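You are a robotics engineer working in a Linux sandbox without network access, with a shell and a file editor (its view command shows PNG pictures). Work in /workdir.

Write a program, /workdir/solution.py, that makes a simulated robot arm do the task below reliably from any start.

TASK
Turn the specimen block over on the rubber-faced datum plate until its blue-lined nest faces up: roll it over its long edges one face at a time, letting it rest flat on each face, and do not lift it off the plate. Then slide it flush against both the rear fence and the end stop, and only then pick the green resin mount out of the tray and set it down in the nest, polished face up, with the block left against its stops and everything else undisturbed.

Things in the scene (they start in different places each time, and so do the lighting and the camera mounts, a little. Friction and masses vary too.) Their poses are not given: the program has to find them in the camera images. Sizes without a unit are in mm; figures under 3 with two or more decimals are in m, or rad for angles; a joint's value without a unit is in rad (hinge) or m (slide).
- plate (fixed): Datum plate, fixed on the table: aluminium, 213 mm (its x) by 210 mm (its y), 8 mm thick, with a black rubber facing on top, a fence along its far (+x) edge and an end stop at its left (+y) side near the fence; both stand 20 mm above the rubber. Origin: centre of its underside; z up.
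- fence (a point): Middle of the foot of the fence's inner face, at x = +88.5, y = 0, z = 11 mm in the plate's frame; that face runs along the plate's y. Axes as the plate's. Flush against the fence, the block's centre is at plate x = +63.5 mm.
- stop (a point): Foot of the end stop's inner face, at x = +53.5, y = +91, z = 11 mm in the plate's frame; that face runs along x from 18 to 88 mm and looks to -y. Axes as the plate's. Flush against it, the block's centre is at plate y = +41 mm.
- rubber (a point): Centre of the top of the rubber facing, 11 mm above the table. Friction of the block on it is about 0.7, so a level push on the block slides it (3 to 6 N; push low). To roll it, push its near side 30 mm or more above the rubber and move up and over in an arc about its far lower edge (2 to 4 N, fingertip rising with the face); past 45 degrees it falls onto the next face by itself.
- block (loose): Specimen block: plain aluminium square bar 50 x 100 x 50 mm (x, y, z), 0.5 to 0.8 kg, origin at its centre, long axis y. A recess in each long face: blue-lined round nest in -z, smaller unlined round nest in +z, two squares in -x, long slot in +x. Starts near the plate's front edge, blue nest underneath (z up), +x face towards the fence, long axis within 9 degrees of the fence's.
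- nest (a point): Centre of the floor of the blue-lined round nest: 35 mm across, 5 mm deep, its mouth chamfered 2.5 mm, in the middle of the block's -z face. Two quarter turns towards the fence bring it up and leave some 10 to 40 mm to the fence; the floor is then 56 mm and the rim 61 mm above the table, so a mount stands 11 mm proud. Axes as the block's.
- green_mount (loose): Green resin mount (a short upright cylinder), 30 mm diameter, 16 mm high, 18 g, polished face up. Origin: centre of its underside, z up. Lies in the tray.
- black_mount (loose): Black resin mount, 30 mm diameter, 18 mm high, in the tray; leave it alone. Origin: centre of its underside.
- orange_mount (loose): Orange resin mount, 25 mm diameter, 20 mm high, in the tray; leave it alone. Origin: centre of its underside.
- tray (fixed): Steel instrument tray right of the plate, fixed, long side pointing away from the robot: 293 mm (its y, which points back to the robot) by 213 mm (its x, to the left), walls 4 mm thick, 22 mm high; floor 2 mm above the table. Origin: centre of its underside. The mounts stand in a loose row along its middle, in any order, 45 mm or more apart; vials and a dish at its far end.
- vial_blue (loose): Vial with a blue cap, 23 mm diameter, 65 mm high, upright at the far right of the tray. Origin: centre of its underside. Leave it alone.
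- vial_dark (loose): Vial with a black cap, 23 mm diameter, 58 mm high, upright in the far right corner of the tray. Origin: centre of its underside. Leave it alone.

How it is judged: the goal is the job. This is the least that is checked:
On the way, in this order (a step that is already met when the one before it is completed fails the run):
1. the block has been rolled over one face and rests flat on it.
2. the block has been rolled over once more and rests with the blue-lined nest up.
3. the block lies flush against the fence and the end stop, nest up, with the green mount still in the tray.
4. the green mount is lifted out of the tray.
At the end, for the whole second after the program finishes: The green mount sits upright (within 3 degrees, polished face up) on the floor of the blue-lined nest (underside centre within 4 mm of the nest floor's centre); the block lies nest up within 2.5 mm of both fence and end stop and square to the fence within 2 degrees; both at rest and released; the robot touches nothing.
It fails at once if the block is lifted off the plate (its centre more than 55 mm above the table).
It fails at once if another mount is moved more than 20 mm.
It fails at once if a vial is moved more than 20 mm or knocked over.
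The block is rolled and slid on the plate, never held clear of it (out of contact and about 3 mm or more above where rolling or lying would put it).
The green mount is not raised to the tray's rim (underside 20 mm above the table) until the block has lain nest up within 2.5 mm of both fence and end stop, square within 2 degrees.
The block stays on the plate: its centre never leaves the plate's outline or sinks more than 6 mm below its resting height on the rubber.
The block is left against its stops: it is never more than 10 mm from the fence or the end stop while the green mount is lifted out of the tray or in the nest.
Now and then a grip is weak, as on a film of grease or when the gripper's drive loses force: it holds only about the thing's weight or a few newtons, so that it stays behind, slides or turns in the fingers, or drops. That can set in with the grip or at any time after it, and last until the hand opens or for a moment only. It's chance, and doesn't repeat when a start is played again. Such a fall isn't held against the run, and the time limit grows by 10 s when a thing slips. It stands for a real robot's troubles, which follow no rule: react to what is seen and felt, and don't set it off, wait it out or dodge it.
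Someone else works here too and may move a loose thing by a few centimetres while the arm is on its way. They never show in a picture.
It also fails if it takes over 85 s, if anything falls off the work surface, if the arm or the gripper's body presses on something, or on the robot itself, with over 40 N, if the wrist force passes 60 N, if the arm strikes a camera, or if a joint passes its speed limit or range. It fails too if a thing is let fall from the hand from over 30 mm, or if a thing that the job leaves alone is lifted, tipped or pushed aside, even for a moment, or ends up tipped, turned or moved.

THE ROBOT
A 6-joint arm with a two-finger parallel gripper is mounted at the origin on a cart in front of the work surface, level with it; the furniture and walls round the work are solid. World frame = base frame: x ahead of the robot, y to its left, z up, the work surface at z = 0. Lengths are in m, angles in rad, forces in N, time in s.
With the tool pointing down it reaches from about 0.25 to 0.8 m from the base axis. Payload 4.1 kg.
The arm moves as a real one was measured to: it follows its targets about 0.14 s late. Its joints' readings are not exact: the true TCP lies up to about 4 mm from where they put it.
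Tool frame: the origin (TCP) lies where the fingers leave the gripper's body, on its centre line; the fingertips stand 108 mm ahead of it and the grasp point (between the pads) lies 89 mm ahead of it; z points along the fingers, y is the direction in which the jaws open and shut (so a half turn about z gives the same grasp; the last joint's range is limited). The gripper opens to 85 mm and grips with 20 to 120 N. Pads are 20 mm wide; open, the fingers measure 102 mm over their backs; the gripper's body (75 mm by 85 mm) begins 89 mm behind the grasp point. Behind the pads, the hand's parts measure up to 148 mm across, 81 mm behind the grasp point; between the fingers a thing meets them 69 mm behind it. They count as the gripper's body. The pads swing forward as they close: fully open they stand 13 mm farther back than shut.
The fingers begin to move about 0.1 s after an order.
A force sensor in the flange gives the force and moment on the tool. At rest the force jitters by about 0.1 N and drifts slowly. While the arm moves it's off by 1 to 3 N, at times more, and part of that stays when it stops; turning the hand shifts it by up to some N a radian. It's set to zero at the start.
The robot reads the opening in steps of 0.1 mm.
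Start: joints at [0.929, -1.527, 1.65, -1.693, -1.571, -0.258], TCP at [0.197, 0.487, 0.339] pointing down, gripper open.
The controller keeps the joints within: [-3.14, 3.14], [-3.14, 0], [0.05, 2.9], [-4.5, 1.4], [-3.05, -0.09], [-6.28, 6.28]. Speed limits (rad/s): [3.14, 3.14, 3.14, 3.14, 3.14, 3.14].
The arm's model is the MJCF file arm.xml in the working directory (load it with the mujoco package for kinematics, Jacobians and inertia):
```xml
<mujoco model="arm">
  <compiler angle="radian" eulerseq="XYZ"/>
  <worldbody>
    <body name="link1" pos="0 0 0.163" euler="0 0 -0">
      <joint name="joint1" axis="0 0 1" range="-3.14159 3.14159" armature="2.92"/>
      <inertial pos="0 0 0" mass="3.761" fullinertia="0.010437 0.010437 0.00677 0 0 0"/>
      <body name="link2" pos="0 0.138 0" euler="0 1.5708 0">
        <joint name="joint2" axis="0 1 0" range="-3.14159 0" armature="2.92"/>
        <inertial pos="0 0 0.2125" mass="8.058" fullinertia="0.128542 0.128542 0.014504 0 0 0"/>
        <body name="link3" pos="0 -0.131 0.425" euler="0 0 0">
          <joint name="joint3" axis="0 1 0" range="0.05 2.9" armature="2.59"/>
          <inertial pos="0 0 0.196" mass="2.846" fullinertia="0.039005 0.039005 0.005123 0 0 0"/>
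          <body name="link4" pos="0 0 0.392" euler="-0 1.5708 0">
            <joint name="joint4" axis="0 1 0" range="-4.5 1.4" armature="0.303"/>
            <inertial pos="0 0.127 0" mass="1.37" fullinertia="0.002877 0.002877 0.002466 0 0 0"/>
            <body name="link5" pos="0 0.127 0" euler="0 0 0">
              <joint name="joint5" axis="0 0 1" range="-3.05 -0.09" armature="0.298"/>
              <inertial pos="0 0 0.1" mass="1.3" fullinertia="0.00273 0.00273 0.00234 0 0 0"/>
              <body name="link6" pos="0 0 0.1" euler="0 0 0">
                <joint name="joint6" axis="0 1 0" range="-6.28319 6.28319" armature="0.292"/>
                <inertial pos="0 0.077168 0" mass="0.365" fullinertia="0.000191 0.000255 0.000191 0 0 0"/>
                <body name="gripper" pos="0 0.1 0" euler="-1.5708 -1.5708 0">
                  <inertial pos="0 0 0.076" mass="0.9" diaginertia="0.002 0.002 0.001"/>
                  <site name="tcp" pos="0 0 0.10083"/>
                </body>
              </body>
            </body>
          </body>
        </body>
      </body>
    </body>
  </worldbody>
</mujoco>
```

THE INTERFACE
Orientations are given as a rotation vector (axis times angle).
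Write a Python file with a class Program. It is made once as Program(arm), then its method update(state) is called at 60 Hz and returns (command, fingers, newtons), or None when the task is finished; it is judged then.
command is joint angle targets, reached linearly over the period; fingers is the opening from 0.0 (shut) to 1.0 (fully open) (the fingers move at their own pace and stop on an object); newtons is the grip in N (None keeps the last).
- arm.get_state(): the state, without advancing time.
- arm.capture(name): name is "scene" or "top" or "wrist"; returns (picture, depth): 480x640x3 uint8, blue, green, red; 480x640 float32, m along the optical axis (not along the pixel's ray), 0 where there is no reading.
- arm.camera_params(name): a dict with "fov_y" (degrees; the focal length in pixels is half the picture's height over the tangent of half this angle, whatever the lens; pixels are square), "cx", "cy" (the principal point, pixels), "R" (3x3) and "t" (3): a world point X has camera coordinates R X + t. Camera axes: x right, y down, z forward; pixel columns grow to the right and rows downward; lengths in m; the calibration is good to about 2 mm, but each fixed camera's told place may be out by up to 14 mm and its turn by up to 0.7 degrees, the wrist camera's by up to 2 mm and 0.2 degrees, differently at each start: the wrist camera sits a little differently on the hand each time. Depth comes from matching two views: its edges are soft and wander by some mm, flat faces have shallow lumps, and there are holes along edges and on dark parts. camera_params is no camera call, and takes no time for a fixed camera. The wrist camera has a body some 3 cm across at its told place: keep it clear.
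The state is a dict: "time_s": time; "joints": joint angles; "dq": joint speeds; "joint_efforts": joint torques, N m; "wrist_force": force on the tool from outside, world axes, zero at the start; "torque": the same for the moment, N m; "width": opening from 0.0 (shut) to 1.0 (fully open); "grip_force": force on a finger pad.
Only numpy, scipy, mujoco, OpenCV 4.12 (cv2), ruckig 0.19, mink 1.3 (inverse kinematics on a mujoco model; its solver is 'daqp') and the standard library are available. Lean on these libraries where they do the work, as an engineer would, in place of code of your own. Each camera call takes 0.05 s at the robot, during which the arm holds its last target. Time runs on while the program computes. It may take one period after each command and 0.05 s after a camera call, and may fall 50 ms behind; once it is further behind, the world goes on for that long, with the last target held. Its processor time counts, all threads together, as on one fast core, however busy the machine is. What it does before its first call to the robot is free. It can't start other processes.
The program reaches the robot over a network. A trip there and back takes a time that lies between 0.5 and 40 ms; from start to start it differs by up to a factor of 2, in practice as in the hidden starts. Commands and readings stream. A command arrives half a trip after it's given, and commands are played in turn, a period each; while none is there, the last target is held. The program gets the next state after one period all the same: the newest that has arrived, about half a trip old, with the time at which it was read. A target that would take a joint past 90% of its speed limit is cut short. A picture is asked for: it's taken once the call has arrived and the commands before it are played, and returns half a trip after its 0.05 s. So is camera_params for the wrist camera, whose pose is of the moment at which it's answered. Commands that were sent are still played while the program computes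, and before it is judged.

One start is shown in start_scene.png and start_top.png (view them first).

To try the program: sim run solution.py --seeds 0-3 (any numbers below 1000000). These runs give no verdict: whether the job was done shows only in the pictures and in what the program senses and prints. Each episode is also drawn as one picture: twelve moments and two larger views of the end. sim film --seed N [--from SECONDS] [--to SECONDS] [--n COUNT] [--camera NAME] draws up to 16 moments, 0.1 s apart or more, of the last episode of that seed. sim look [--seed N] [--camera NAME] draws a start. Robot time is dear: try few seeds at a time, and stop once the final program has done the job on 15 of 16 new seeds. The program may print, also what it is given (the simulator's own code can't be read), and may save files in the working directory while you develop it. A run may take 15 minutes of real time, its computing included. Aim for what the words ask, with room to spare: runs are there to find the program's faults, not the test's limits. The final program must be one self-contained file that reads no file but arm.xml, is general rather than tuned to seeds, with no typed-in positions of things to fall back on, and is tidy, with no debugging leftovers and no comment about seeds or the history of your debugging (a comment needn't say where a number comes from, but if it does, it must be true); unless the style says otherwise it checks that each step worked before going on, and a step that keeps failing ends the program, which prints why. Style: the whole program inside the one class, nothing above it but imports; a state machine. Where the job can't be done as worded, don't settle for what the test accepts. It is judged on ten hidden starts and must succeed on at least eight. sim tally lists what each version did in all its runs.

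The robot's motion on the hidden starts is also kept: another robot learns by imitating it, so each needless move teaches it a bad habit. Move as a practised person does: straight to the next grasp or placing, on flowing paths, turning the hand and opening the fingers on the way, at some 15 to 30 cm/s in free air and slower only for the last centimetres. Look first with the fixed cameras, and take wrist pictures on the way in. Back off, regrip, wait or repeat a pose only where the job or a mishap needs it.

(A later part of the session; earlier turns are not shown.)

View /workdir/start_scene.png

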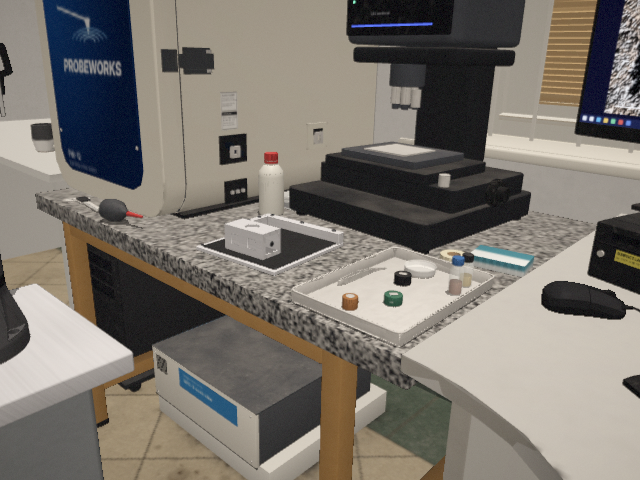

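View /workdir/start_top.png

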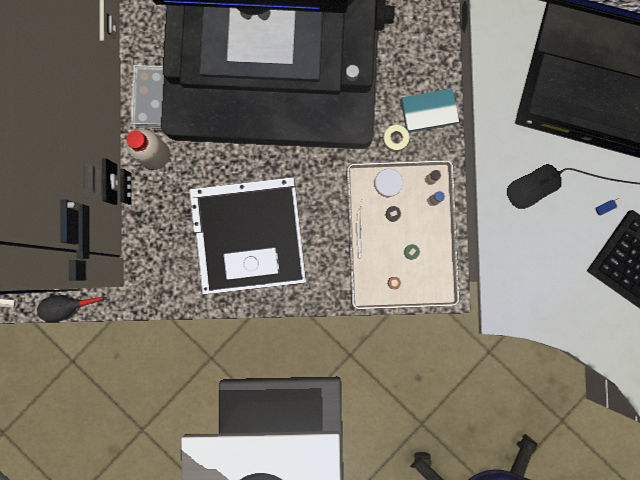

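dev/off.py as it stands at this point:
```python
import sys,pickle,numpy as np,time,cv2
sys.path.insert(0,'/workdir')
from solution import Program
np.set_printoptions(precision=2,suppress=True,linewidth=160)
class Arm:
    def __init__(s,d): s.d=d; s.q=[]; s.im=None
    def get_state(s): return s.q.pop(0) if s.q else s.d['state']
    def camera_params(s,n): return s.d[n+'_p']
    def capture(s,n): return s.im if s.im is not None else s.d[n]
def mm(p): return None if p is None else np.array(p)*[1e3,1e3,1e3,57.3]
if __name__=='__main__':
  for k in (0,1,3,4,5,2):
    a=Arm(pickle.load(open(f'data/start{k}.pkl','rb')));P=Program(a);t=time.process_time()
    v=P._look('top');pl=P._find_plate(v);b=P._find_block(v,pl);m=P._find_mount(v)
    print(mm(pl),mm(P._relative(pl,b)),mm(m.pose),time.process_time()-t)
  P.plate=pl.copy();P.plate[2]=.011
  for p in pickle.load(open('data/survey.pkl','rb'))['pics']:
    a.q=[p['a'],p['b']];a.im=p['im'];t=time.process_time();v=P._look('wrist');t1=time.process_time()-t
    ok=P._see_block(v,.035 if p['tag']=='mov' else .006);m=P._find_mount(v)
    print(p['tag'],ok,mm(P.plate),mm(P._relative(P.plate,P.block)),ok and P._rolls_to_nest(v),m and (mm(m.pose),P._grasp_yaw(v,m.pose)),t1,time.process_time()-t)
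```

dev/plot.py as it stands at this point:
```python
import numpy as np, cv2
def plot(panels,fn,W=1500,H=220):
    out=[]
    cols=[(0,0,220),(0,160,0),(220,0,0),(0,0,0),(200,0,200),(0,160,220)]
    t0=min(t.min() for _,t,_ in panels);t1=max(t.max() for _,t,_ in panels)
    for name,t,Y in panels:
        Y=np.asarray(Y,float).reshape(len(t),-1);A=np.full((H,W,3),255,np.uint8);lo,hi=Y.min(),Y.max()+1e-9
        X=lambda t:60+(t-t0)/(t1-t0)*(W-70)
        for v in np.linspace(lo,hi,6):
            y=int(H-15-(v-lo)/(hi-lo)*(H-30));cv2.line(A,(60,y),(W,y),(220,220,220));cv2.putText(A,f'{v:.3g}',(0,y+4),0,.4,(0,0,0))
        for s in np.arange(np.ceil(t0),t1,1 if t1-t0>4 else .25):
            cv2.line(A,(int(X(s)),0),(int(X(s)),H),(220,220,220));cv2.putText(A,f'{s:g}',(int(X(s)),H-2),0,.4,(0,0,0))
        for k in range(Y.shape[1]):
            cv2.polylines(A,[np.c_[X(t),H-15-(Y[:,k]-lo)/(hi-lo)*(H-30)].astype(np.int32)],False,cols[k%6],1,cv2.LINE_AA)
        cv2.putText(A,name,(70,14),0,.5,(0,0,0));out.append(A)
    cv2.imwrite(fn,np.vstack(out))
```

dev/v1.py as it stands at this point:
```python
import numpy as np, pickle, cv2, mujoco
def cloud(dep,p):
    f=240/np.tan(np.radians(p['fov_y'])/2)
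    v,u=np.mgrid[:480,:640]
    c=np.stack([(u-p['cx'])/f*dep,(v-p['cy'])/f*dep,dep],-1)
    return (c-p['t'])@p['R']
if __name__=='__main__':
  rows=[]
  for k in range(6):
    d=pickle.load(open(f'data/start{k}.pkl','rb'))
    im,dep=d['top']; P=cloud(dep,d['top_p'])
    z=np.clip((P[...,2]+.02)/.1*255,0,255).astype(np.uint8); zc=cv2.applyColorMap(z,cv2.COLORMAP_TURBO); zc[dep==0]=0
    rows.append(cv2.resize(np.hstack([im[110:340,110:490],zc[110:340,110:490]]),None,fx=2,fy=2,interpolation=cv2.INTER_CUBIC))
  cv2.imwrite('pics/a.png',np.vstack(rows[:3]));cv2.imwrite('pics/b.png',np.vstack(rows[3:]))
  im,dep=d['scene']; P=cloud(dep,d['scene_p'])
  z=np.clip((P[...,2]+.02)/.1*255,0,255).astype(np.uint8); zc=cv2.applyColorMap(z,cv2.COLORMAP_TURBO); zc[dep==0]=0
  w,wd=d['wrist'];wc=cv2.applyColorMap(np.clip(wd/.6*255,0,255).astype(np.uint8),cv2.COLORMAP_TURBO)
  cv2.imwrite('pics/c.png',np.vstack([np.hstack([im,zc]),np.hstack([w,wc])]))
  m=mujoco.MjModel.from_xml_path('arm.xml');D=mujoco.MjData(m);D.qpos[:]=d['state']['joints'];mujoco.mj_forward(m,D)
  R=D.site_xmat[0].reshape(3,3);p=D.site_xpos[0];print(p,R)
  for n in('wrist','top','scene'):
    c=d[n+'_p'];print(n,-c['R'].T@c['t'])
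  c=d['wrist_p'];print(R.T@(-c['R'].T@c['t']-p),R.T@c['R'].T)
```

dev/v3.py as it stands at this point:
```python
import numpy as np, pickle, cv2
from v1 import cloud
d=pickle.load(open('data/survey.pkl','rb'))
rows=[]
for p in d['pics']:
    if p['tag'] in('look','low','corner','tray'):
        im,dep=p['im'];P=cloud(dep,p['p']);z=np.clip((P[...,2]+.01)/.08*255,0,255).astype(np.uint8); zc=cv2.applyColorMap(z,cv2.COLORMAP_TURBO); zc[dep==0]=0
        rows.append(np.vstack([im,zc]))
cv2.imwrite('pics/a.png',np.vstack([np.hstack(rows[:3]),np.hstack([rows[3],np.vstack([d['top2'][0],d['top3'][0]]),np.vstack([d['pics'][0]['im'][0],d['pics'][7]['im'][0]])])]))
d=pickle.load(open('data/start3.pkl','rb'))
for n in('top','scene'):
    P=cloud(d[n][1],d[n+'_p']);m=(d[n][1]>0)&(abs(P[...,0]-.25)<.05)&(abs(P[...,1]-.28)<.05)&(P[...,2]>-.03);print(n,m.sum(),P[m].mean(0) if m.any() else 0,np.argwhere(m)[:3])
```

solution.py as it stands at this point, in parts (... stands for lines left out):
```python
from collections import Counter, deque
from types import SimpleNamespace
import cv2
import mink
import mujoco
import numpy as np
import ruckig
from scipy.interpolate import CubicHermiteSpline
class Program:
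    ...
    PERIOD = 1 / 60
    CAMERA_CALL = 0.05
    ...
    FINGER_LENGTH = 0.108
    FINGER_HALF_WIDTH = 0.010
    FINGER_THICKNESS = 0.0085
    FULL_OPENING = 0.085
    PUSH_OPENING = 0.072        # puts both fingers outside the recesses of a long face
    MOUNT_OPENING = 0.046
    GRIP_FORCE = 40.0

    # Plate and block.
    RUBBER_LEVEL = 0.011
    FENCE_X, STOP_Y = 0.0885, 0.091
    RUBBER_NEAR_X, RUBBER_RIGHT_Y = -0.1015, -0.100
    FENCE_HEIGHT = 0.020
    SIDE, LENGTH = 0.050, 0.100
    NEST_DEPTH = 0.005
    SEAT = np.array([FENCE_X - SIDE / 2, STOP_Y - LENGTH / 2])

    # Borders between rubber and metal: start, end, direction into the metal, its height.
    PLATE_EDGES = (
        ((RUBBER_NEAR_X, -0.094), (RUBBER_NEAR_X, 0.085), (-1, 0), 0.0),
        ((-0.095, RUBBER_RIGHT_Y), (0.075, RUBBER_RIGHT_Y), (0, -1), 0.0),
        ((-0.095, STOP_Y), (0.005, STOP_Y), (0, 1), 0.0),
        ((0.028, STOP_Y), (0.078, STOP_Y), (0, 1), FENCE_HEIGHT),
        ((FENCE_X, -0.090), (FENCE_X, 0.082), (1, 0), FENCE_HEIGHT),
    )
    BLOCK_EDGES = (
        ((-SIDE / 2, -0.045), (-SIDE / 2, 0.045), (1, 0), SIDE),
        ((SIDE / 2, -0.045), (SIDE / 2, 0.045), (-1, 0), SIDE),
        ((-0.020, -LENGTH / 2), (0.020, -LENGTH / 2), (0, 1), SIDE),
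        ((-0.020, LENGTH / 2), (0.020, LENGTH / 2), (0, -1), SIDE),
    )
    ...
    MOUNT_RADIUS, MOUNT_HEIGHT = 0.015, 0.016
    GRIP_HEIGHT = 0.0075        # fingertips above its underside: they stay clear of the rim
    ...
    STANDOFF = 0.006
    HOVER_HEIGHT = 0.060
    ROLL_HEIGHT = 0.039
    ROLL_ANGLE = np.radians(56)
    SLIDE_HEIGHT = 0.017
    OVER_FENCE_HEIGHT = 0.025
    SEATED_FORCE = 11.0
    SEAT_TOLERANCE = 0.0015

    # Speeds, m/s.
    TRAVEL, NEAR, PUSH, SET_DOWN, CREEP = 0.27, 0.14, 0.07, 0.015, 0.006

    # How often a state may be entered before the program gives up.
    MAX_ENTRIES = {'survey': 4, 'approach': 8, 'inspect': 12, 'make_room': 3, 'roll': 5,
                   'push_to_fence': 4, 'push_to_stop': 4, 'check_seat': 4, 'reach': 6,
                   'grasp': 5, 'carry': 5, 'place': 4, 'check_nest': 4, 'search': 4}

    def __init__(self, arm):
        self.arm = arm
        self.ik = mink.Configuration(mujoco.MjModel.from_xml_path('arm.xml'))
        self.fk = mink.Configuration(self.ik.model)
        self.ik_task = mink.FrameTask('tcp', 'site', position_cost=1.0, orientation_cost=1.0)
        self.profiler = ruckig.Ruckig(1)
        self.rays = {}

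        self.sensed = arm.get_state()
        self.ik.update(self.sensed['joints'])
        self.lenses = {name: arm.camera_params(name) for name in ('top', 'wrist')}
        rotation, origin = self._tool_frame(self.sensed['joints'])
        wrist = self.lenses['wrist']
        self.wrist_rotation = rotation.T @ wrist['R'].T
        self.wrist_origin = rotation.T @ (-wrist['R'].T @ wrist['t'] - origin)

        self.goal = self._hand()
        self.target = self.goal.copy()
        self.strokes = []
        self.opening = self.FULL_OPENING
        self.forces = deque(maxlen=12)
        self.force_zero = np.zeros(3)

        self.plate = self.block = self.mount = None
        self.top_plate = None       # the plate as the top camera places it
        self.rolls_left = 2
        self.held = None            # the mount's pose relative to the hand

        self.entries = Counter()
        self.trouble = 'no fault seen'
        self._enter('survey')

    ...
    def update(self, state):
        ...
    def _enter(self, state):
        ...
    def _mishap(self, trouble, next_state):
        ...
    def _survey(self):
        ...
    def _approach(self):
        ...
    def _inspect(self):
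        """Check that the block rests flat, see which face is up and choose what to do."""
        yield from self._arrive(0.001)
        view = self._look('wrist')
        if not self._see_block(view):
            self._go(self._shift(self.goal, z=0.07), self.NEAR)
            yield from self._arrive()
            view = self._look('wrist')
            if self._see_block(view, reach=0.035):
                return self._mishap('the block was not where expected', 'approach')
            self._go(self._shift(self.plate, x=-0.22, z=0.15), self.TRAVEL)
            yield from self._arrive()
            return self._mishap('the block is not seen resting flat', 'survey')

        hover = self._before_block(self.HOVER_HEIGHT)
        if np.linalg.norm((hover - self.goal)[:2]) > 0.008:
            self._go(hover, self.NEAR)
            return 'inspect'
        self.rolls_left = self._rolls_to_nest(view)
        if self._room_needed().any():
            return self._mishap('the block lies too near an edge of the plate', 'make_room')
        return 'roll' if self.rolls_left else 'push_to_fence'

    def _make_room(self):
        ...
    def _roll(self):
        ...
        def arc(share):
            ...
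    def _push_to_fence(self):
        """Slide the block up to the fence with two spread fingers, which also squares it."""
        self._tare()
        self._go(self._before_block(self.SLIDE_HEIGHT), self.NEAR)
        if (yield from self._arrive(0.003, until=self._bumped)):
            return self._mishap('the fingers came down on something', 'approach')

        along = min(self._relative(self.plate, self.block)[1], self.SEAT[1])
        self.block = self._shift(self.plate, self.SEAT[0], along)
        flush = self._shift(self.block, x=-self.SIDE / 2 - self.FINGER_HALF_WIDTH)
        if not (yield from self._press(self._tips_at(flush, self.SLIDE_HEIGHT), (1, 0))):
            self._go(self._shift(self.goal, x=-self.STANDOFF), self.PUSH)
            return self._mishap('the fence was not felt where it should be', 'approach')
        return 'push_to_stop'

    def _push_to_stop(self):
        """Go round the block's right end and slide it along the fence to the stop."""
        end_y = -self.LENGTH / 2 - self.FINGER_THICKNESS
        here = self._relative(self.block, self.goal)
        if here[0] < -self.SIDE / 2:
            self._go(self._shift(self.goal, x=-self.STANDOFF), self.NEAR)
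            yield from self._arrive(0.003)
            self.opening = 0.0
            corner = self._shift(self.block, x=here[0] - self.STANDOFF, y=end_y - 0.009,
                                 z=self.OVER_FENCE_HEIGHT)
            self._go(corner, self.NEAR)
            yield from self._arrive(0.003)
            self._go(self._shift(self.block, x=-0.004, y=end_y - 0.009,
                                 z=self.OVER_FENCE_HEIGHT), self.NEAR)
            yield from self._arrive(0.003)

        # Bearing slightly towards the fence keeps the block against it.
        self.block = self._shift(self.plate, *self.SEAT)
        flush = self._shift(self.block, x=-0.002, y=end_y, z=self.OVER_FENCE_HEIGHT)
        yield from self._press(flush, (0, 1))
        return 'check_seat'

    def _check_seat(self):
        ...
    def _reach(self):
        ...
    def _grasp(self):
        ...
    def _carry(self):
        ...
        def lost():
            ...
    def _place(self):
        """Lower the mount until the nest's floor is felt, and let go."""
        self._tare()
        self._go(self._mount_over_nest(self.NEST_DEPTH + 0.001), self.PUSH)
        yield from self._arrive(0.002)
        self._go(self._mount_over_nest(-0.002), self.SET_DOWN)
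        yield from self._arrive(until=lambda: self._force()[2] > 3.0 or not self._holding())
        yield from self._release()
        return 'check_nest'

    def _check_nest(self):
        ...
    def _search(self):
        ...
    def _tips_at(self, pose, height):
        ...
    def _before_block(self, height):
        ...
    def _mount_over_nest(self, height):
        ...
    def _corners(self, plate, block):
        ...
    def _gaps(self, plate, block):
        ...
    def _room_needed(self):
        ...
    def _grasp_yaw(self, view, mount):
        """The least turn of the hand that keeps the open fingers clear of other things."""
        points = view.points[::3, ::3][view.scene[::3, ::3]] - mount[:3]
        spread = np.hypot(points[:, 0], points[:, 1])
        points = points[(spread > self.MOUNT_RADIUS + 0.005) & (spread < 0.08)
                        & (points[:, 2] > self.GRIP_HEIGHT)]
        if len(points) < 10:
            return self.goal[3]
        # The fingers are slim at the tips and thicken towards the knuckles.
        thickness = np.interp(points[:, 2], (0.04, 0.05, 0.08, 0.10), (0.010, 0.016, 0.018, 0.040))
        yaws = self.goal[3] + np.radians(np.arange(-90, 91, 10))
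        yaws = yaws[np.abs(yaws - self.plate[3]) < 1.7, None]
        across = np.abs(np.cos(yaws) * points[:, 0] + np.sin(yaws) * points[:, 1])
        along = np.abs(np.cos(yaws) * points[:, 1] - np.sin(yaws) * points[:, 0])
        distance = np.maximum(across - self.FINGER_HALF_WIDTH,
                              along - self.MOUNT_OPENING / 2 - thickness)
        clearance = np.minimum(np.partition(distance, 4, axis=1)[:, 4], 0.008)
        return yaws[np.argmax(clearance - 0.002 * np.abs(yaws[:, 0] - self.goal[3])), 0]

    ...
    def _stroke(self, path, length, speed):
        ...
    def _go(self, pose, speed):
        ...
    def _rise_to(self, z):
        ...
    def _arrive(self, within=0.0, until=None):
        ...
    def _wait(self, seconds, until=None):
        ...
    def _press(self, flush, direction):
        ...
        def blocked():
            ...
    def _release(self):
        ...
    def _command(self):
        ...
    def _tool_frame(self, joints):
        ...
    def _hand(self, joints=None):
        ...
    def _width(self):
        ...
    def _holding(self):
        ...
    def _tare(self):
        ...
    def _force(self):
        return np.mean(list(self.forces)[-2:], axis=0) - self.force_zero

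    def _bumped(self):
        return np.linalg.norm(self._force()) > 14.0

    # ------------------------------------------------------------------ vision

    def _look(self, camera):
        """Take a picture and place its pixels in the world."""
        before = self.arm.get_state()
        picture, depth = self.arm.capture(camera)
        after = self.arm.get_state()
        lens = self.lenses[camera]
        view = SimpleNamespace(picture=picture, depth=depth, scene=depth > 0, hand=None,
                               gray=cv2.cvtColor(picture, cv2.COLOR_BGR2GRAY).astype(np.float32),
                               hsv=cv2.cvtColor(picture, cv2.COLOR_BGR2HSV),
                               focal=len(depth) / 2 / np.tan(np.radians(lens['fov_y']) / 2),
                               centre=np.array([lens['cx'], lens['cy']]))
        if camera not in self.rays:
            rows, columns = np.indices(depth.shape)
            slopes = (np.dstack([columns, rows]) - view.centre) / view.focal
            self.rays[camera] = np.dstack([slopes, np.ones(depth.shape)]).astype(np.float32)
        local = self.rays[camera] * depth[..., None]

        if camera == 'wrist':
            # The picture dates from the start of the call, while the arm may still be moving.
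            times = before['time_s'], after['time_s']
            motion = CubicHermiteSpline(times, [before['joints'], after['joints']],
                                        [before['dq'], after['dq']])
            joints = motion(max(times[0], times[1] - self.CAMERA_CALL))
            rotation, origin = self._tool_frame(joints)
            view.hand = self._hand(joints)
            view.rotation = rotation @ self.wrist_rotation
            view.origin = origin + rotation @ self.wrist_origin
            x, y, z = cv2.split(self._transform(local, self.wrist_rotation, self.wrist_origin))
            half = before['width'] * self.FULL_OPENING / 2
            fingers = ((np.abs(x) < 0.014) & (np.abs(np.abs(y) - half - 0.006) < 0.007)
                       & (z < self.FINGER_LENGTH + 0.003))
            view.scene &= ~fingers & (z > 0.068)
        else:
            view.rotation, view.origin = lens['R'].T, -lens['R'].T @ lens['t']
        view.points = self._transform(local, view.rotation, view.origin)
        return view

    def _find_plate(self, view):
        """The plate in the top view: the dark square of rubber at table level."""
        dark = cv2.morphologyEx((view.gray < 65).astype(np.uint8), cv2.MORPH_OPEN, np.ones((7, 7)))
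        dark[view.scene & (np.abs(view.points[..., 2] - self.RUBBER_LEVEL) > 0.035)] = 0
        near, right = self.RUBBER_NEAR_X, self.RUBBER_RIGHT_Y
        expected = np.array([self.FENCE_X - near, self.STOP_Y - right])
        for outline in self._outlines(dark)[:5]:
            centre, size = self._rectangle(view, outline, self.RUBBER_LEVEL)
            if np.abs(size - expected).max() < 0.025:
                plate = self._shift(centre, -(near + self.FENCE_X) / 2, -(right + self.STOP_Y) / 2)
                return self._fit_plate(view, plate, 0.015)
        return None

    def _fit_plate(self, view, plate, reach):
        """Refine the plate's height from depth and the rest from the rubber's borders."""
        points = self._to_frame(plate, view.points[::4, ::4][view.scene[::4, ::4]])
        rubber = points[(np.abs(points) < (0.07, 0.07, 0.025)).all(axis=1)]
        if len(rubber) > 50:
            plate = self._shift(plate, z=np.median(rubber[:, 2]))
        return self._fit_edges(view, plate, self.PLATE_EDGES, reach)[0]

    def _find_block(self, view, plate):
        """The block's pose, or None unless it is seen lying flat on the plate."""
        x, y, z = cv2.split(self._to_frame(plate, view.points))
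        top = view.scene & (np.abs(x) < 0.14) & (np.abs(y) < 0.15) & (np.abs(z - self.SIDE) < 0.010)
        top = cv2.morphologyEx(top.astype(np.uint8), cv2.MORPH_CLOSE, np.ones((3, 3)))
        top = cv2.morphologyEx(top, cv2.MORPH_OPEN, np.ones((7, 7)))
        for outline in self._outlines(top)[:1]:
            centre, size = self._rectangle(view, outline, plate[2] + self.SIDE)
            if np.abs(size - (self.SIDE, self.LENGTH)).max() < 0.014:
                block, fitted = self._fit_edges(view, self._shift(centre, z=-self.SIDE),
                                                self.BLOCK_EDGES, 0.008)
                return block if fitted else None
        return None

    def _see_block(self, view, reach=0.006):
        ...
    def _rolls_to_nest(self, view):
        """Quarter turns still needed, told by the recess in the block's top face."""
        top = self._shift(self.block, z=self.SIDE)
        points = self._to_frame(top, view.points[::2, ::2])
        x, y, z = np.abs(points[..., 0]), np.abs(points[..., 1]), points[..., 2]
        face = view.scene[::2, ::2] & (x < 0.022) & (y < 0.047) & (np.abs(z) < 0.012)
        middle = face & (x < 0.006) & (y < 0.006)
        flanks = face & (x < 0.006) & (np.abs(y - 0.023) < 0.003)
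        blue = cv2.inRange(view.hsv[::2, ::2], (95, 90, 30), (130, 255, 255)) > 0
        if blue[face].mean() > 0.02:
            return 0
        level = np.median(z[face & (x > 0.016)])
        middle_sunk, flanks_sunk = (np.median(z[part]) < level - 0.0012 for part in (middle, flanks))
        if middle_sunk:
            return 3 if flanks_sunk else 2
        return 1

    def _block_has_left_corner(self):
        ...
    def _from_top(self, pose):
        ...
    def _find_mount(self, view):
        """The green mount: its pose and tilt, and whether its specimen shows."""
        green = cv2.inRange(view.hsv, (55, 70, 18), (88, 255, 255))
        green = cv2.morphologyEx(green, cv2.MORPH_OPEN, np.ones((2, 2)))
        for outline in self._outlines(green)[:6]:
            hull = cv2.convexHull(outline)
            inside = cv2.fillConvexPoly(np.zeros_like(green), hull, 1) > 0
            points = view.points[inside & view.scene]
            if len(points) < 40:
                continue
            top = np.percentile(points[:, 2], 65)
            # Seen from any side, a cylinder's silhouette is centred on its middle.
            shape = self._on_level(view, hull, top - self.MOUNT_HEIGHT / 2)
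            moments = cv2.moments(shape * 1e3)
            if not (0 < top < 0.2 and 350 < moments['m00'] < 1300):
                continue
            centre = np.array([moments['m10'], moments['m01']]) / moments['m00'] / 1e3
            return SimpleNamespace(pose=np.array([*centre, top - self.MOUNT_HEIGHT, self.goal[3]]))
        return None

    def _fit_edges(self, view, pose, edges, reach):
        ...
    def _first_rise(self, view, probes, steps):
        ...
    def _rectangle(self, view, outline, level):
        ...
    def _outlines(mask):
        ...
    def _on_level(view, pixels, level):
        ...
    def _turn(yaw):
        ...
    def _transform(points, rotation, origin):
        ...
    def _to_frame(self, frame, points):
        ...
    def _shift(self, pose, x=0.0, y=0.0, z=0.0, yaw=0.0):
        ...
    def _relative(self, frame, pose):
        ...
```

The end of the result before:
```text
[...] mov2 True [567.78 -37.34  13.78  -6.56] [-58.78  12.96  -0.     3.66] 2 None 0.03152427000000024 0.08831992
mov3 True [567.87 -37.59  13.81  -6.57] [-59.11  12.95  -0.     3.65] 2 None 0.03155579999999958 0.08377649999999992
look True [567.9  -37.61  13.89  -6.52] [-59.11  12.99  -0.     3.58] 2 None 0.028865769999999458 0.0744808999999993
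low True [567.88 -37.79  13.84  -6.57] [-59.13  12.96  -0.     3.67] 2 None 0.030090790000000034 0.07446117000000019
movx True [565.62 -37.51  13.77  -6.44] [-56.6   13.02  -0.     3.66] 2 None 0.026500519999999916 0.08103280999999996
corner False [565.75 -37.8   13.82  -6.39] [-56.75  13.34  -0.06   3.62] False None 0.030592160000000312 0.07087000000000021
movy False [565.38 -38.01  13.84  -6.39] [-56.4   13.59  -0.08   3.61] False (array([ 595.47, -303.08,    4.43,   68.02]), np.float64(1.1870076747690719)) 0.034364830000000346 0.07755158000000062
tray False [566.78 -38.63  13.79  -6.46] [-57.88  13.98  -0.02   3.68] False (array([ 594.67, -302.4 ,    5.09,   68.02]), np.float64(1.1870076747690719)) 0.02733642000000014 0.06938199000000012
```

```bash
cd /workdir; cat > dev/res.py <<'E'
from off import *
def resid(P,view,pose,edges):
    out=[];pixel=(view.origin[2]-pose[2])/view.focal;span=max(.005,4*pixel)
    cam=P._to_frame(pose,view.origin[None])[0]
    for s,e,n,h in edges:
        line=np.linspace(s,e,24);sp=np.c_[line,np.full(24,0 if (cam[:2]-s)@n<0 else h)];st=np.arange(-span,span+2*pixel,pixel/2)
        pr=sp[:,None]+st[:,None]*np.array([*n,0]);f,o=P._first_rise(view,pr@P._turn(pose[3]).T+pose[:3],st)
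        out.append(f'{f.sum():2d}:{np.median(o)*1e3:5.2f}' if f.any() else '   -    ')
    return ' '.join(out)
if __name__=='__main__':
  for k in (0,1,3,4,5,2):
    a=Arm(pickle.load(open(f'data/start{k}.pkl','rb')));P=Program(a)
    v=P._look('top');pl=P._find_plate(v);b=P._find_block(v,pl)
    print(resid(P,v,pl,P.PLATE_EDGES),'|',resid(P,v,b,P.BLOCK_EDGES))
  P.plate=pl.copy();P.plate[2]=.011
  for p in pickle.load(open('data/survey.pkl','rb'))['pics']:
    a.q=[p['a'],p['b']];a.im=p['im'];v=P._look('wrist');ok=P._see_block(v,.035 if p['tag']=='mov' else .006)
    print(resid(P,v,P.plate,P.PLATE_EDGES),'|',resid(P,v,P.block,P.BLOCK_EDGES),p['tag'],mm(P.block))
E
python dev/res.py
```

```text
16: 0.54 24:-0.02 24:-0.85 24: 0.70 24: 0.37 | 14: 0.07 24: 0.06 24: 0.19 24: 0.06
21: 0.54 24:-0.03 24:-0.58 24: 0.98 24: 0.45 | 23:-0.16 24:-0.21 24: 0.37 24: 0.35
11: 0.65 24:-0.20 24:-1.46 24: 0.37 24: 0.13 |    -     24:-0.00 24:-0.14 24:-0.12
12: 0.35 24: 0.01 24:-1.92 24: 0.45 24: 0.17 |  3: 0.04 24:-0.01 23: 0.52 24: 0.07
24: 0.12 24: 0.05 24:-2.13 24: 0.53 24: 0.08 | 24:-0.09 24:-0.08 24: 0.69 24: 0.26
24: 0.46 24:-0.11 24:-1.42 24: 0.51 24: 0.34 | 24:-0.13 24:-0.12 24: 0.13 24: 0.16
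24:-0.02 18:-0.01 16:-2.08    -        -     | 24:-0.02 24:-0.01 24: 0.01 24: 0.02 mov [510.91 -17.66  13.76  -2.92]
24:-0.03 19:-2.15 23:-0.00    -        -     | 24:-0.03 24:-0.03 24:-0.27 24:-0.27 mov2 [510.86 -17.75  13.78  -2.9 ]
24:-0.00 21:-2.05 24:-0.02  1: 0.52    -     | 24:-0.25 24:-0.24 24:-0.25 24:-0.27 mov3 [510.63 -17.96  13.81  -2.92]
24:-0.01 21:-2.08 24:-0.03  3: 0.32    -     | 24:-0.24 24:-0.23 24:-0.24 24:-0.24 look [510.65 -17.99  13.89  -2.94]
23:-0.00 18:-2.06 24:-0.01    -        -     | 21:-0.16 24:-0.17 24:-0.16 24:-0.17 low [510.61 -18.15  13.84  -2.9 ]
 8:-2.47 24:-2.03 24:-0.08 24: 0.19 22:-0.01 |  2:-1.10 24:-0.00 24:-0.14 21:-0.16 movx [510.83 -18.22  13.77  -2.78]
   -     17:-2.02 22:-0.07 24: 0.21 24:-0.01 |    -     14:-0.10    -      3: 0.05 corner [510.83 -18.22  13.77  -2.78]
 8:-2.64 19:-1.85 16:-0.11 24: 0.20 23: 0.02 |    -     18: 0.28  7:-0.86    -     movy [510.83 -18.22  13.77  -2.78]
10:-0.01 24: 0.05    -        -      7:-1.90 |    -        -     22:-1.24    -     tray [510.83 -18.22  13.77  -2.78]
```

```bash
cd /workdir; python - <<'E'
s=open('solution.py').read()
def rep(a,b):
    global s
    assert s.count(a)==1,(a,s.count(a)); s=s.replace(a,b)
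rep("-0.1015, -0.100","-0.0992, -0.0982")
rep("((RUBBER_NEAR_X, -0.094)","((RUBBER_NEAR_X, -0.092)")
rep("((-0.095, RUBBER_RIGHT_Y)","((-0.093, RUBBER_RIGHT_Y)")
rep("((-0.095, STOP_Y)","((-0.093, STOP_Y)")
rep("        self.arm = arm\n","        cv2.setNumThreads(1)\n        self.arm = arm\n")
rep("        self.rays = {}\n","")
rep("""        self.lenses = {name: arm.camera_params(name) for name in ('top', 'wrist')}
""","""        self.lenses = {name: self._lens(name) for name in ('top', 'wrist')}
""")
rep("""wrist['R'].T
        self.wrist_origin = rotation.T @ (-wrist['R'].T @ wrist['t'] - origin)""","""wrist.rotation
        self.wrist_origin = rotation.T @ (wrist.origin - origin)""")
a=s.index("    def _look(self");b=s.index("        if camera == 'wrist':")
s=s[:a]+'''    def _lens(self, camera):
        told = self.arm.camera_params(camera)
        focal = 240 / np.tan(np.radians(told['fov_y']) / 2)
        centre = np.array([told['cx'], told['cy']])
        rows, columns = np.mgrid[0:480:2, 0:640:2]
        rays = np.dstack([(np.dstack([columns, rows]) - centre) / focal, np.ones(rows.shape)])
        return SimpleNamespace(focal=focal, centre=centre, rays=rays.astype(np.float32),
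                               rotation=told['R'].T, origin=-told['R'].T @ told['t'])

    def _look(self, camera):
        """Take a picture. `points` places every second pixel in the world, and `scene` marks
        those that have a depth and are not on the hand."""
        before = self.arm.get_state()
        picture, depth = self.arm.capture(camera)
        after = self.arm.get_state()
        view = SimpleNamespace(**vars(self.lenses[camera]), depth=depth, scene=depth[::2, ::2] > 0,
                               gray=cv2.cvtColor(picture, cv2.COLOR_BGR2GRAY).astype(np.float32),
                               hsv=cv2.cvtColor(picture, cv2.COLOR_BGR2HSV))
        local = view.rays * depth[::2, ::2, None]
'''+s[b:]
rep("""        else:
            view.rotation, view.origin = lens['R'].T, -lens['R'].T @ lens['t']
""","")
rep("""        dark = cv2.morphologyEx((view.gray < 65).astype(np.uint8), cv2.MORPH_OPEN, np.ones((7, 7)))
""","""        dark = (view.gray[::2, ::2] < 65).astype(np.uint8)
        dark = cv2.morphologyEx(dark, cv2.MORPH_OPEN, np.ones((5, 5)))
""")
rep("self._rectangle(view, outline, self.RUBBER_LEVEL)","self._rectangle(view, 2 * outline, self.RUBBER_LEVEL)")
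rep("self._rectangle(view, outline, plate[2]","self._rectangle(view, 2 * outline, plate[2]")
rep("view.points[::4, ::4][view.scene[::4, ::4]]","view.points[::2, ::2][view.scene[::2, ::2]]")
rep("cv2.MORPH_OPEN, np.ones((7, 7)))","cv2.MORPH_OPEN, np.ones((5, 5)))")
rep("view.points[::3, ::3][view.scene[::3, ::3]]","view.points[::2, ::2][view.scene[::2, ::2]]")
rep("self._to_frame(top, view.points[::2, ::2])","self._to_frame(top, view.points)")
rep("face = view.scene[::2, ::2] &","face = view.scene &")
rep("view.points[inside & view.scene]","view.points[inside[::2, ::2] & view.scene]")
rep("len(points) < 40","len(points) < 12")
open('solution.py','w').write(s)
E
python dev/off.py
cat > dev/wrap.py <<'E'

import pickle as _pk, os as _os, time as _tm
_Base=Program
class Program(_Base):
    def __init__(s,arm):
        s.L=[];s.V=[];s.S=[];s.raw=[]
        class A:
            def get_state(_): return arm.get_state()
            def camera_params(_,n):
                p=arm.camera_params(n); s.raw.append((n,p)); return p
            def capture(_,n):
                a=arm.get_state();r=arm.capture(n)
                s.V.append(dict(cam=n,a=a,b=arm.get_state(),im=r,state=getattr(s,'state',None),plate=s.plate,block=s.block,goal=s.goal));return r
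        super().__init__(A())
    def _enter(s,st):
        f=lambda p:None if p is None else np.round(p*[1e3,1e3,1e3,57.3],1).tolist()
        x=''
        if st in('roll','push_to_fence','reach','make_room'): x=f'block {f(s._relative(s.plate,s.block))} plate {f(s.plate)} rolls {s.rolls_left} gaps {np.round(np.array(s._gaps(s.plate,s.block))*1e3,1)}'
        if st in('push_to_stop','check_seat','check_nest'): x=f'hand {f(s._relative(s.block,s.goal))}'
        if st=='grasp': x=f'mount {f(s.mount)}'
        if st=='carry': x=f'w {s._width():.4f} g {s.sensed["grip_force"]:.1f}'
        if st=='place': x=f'held {f(s.held)}'
        if st=='done': x=f'mount in block {f(s._relative(s.block,s.lastm.pose))} {({k:v for k,v in vars(s.lastm).items() if k!="pose"})}'
        if x: print(f'{s.sensed["time_s"]:.2f} {st} {x}')
        s.S.append((s.sensed['time_s'],st)); super()._enter(st)
    def _find_mount(s,v):
        s.lastm=super()._find_mount(v); return s.lastm
    def dump(s):
        n='%d_%d'%(_tm.time()%100000,_os.getpid()%1000); print('log',n)
        _pk.dump(dict(L=s.L,V=s.V,S=s.S,raw=s.raw),open(f'/workdir/data/r{n}.pkl','wb'))
    def update(s,st):
        try: r=super().update(st)
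        except Exception:
            import traceback; print(traceback.format_exc()); r=None
        s.L.append((st,s.target.copy(),s._hand(),s.force_zero,s.opening))
        if r is None: s.dump()
        return r
E
cat > dev/go.sh <<'E'
cd /workdir; cat solution.py dev/wrap.py $2 > dev/dbg.py; sim run dev/dbg.py --seeds $1
E
cat > dev/show.py <<'E'
import sys,glob,pickle,numpy as np,cv2,os
from plot import plot
fn=glob.glob(f'data/r{sys.argv[1]}*')[0] if len(sys.argv)>1 and sys.argv[1]!='-' else max(glob.glob('data/r*'),key=os.path.getmtime)
d=pickle.load(open(fn,'rb'));L=d['L']
if len(sys.argv)>2: L=[l for l in L if float(sys.argv[2])<l[0]['time_s']<float(sys.argv[3])]
t=np.array([l[0]['time_s'] for l in L]);h=np.array([l[2] for l in L]);c=np.array([l[1] for l in L])
tu,i=np.unique(t,return_index=True);v=np.gradient(h[i,:3],tu,axis=0)
plot([('v',tu,np.c_[v,np.linalg.norm(v,axis=1)]),('z',t,np.minimum(np.c_[h[:,2],c[:,2]],.12)*1e3),('F',t,[l[0]['wrist_force']-l[3] for l in L]),('w',t,[l[0]['width']*85 for l in L]),('g',t,[l[0]['grip_force'] for l in L])],'pics/b.png',H=250)
print([(round(a,2),b) for a,b in d['S']])
ims=[]
for V in d['V']:
    im=V['im'][0].copy();cv2.putText(im,f"{V['state']} {V['a']['time_s']:.1f}",(5,470),0,.8,(0,0,255),2);ims.append(cv2.resize(im,(480,360),interpolation=cv2.INTER_AREA))
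while len(ims)%4: ims.append(ims[0]*0)
cv2.imwrite('pics/a.png',np.vstack([np.hstack(ims[k:k+4]) for k in range(0,len(ims),4)]))
E
sh dev/go.sh 0; python dev/show.py
```

```text
[552.81  39.55   6.27   7.38] [-67.94  -6.65  -0.    -2.66] [ 510.4  -309.87   -6.88   68.01] 0.05201660999999991
[565.   -30.2   18.42  -4.27] [-61.8    6.58  -0.    -8.61] [ 520.94 -293.04    3.94   68.02] 0.03541035000000026
[549.48 -51.03  17.95   1.93] [-71.62  -5.38  -0.    -6.21] [ 452.29 -309.85    7.7    68.01] 0.02856883000000021
[571.45   8.8    5.8   -2.32] [-72.37  -7.56  -0.    -8.34] [ 580.54 -286.31   -6.57   68.02] 0.02576394999999998
[564.98 -11.33   1.95  -5.25] [-61.05  -7.85  -0.    -6.34] [ 502.5  -291.84  -11.72   68.01] 0.025269680000000072
[572.29 -35.91  16.59  -6.09] [-56.97  13.82  -0.     2.54] [ 597.85 -302.41    5.91   68.02] 0.032860390000000184
mov True [565.24 -36.35  13.76  -6.54] [-56.11  12.39  -0.     3.62] 2 None 0.011647430000000014 0.036986169999999596
mov2 True [565.53 -36.94  13.78  -6.55] [-56.5   12.83  -0.     3.65] 2 None 0.006933010000000017 0.026431239999999967
mov3 True [565.61 -37.2   13.81  -6.54] [-56.81  12.85  -0.     3.62] 2 None 0.006032939999999876 0.025972739999999828
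look True [565.64 -37.24  13.89  -6.5 ] [-56.82  12.89  -0.     3.57] 2 None 0.007939760000000184 0.03696381000000004
low True [565.6  -37.43  13.84  -6.55] [-56.83  12.87  -0.     3.65] 2 None 0.009994489999999967 0.03806030000000016
movx True [565.68 -37.46  13.76  -6.45] [-56.66  12.96  -0.     3.68] 2 None 0.008961180000000013 0.035145460000000295
corner False [565.75 -37.76  13.83  -6.4 ] [-56.75  13.29  -0.06   3.63] False None 0.008478080000000165 0.023866509999999952
movy False [565.43 -37.98  13.84  -6.42] [-56.46  13.53  -0.08   3.65] False (array([ 595.48, -303.06,    4.46,   68.02]), np.float64(1.1870076747690719)) 0.00799619000000007 0.027437620000000162
tray False [564.41 -40.24  13.79  -6.43] [-55.71  15.87  -0.02   3.66] False (array([ 594.67, -302.4 ,    5.09,   68.02]), np.float64(1.1870076747690719)) 0.0073534899999998515 0.028320799999999924
seed 0: ran (40.12 s, 0.09 s of it while the program computed)
  peaks (forces smoothed over 0.04 s; joint_speed as a share of its limit): {'wrist_N': 17.76, 'joint_speed': 0.37}
  printed:
    2.77 roll block [-56.8, 12.9, -0.0, 3.6] plate [565.7, -37.3, 13.7, -6.5] rolls 2 gaps [123.5  29.8]
    4.90 roll block [-7.7, 16.0, -0.0, 3.5] plate [565.9, -37.6, 13.8, -6.5] rolls 1 gaps [74.3 26.6]
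    7.03 push_to_fence block [40.8, 19.0, -0.0, 3.5] plate [566.3, -37.6, 13.6, -6.5] rolls 0 gaps [25.8 23.6]
    8.93 push_to_stop hand [-35.3, 0.0, 8.7, 0.0]
    10.60 check_seat hand [-3.3, -75.8, 25.0, -0.0]
    10.8 s, check_seat: the block is 12.4 mm off the stop
    10.80 push_to_stop hand [-2.2, -69.1, 24.7, 0.1]
    12.47 check_seat hand [-2.2, -57.7, 25.0, -0.1]
    12.67 reach block [63.0, 41.4, -0.0, -0.2] plate [565.8, -38.1, 13.8, -6.4] rolls 0 gaps [ 0.6 -0.3]
    14.88 grasp mount [594.9, -301.7, 4.9, 43.6]
    18.4 s, grasp: the fingers have no firm hold of the mount
    18.37 reach block [63.0, 41.4, -0.0, -0.2] plate [565.8, -38.1, 13.8, -6.4] rolls 0 gaps [ 0.6 -0.3]
    20.30 grasp mount [593.6, -301.2, 5.0, -86.4]
    22.9 s, grasp: the fingers have no firm hold of the mount
    22.88 reach block [63.0, 41.4, -0.0, -0.2] plate [565.8, -38.1, 13.8, -6.4] rolls 0 gaps [ 0.6 -0.3]
    24.82 grasp mount [592.7, -301.1, 4.9, 53.6]
    27.7 s, grasp: the fingers have no firm hold of the mount
    27.70 reach block [63.0, 41.4, -0.0, -0.2] plate [565.8, -38.1, 13.8, -6.4] rolls 0 gaps [ 0.6 -0.3]
    29.33 grasp mount [591.1, -301.3, 4.9, -46.4]
    31.6 s, grasp: the fingers have no firm hold of the mount
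    31.62 reach block [63.0, 41.4, -0.0, -0.2] plate [565.8, -38.1, 13.8, -6.4] rolls 0 gaps [ 0.6 -0.3]
    33.54 grasp mount [590.4, -302.2, 4.9, -56.4]
    36.7 s, grasp: the fingers have no firm hold of the mount
    36.73 reach block [63.0, 41.4, -0.0, -0.2] plate [565.8, -38.1, 13.8, -6.4] rolls 0 gaps [ 0.6 -0.3]
    38.65 grasp mount [589.7, -302.7, 5.0, 83.6]
    Giving up at "grasp": the fingers have no firm hold of the mount.
    log 17814_234
seed 0 drawn, picture: /workdir/pics/film_8_0.png
1 run
[(0.0, 'survey'), (0.01, 'approach'), (2.45, 'inspect'), (2.77, 'roll'), (4.9, 'inspect'), (4.9, 'roll'), (7.03, 'inspect'), (7.03, 'push_to_fence'), (8.93, 'push_to_stop'), (10.6, 'check_seat'), (10.8, 'push_to_stop'), (12.47, 'check_seat'), (12.67, 'reach'), (14.88, 'grasp'), (18.37, 'reach'), (20.3, 'grasp'), (22.88, 'reach'), (24.82, 'grasp'), (27.7, 'reach'), (29.33, 'grasp'), (31.62, 'reach'), (33.54, 'grasp'), (36.73, 'reach'), (38.65, 'grasp')]
```

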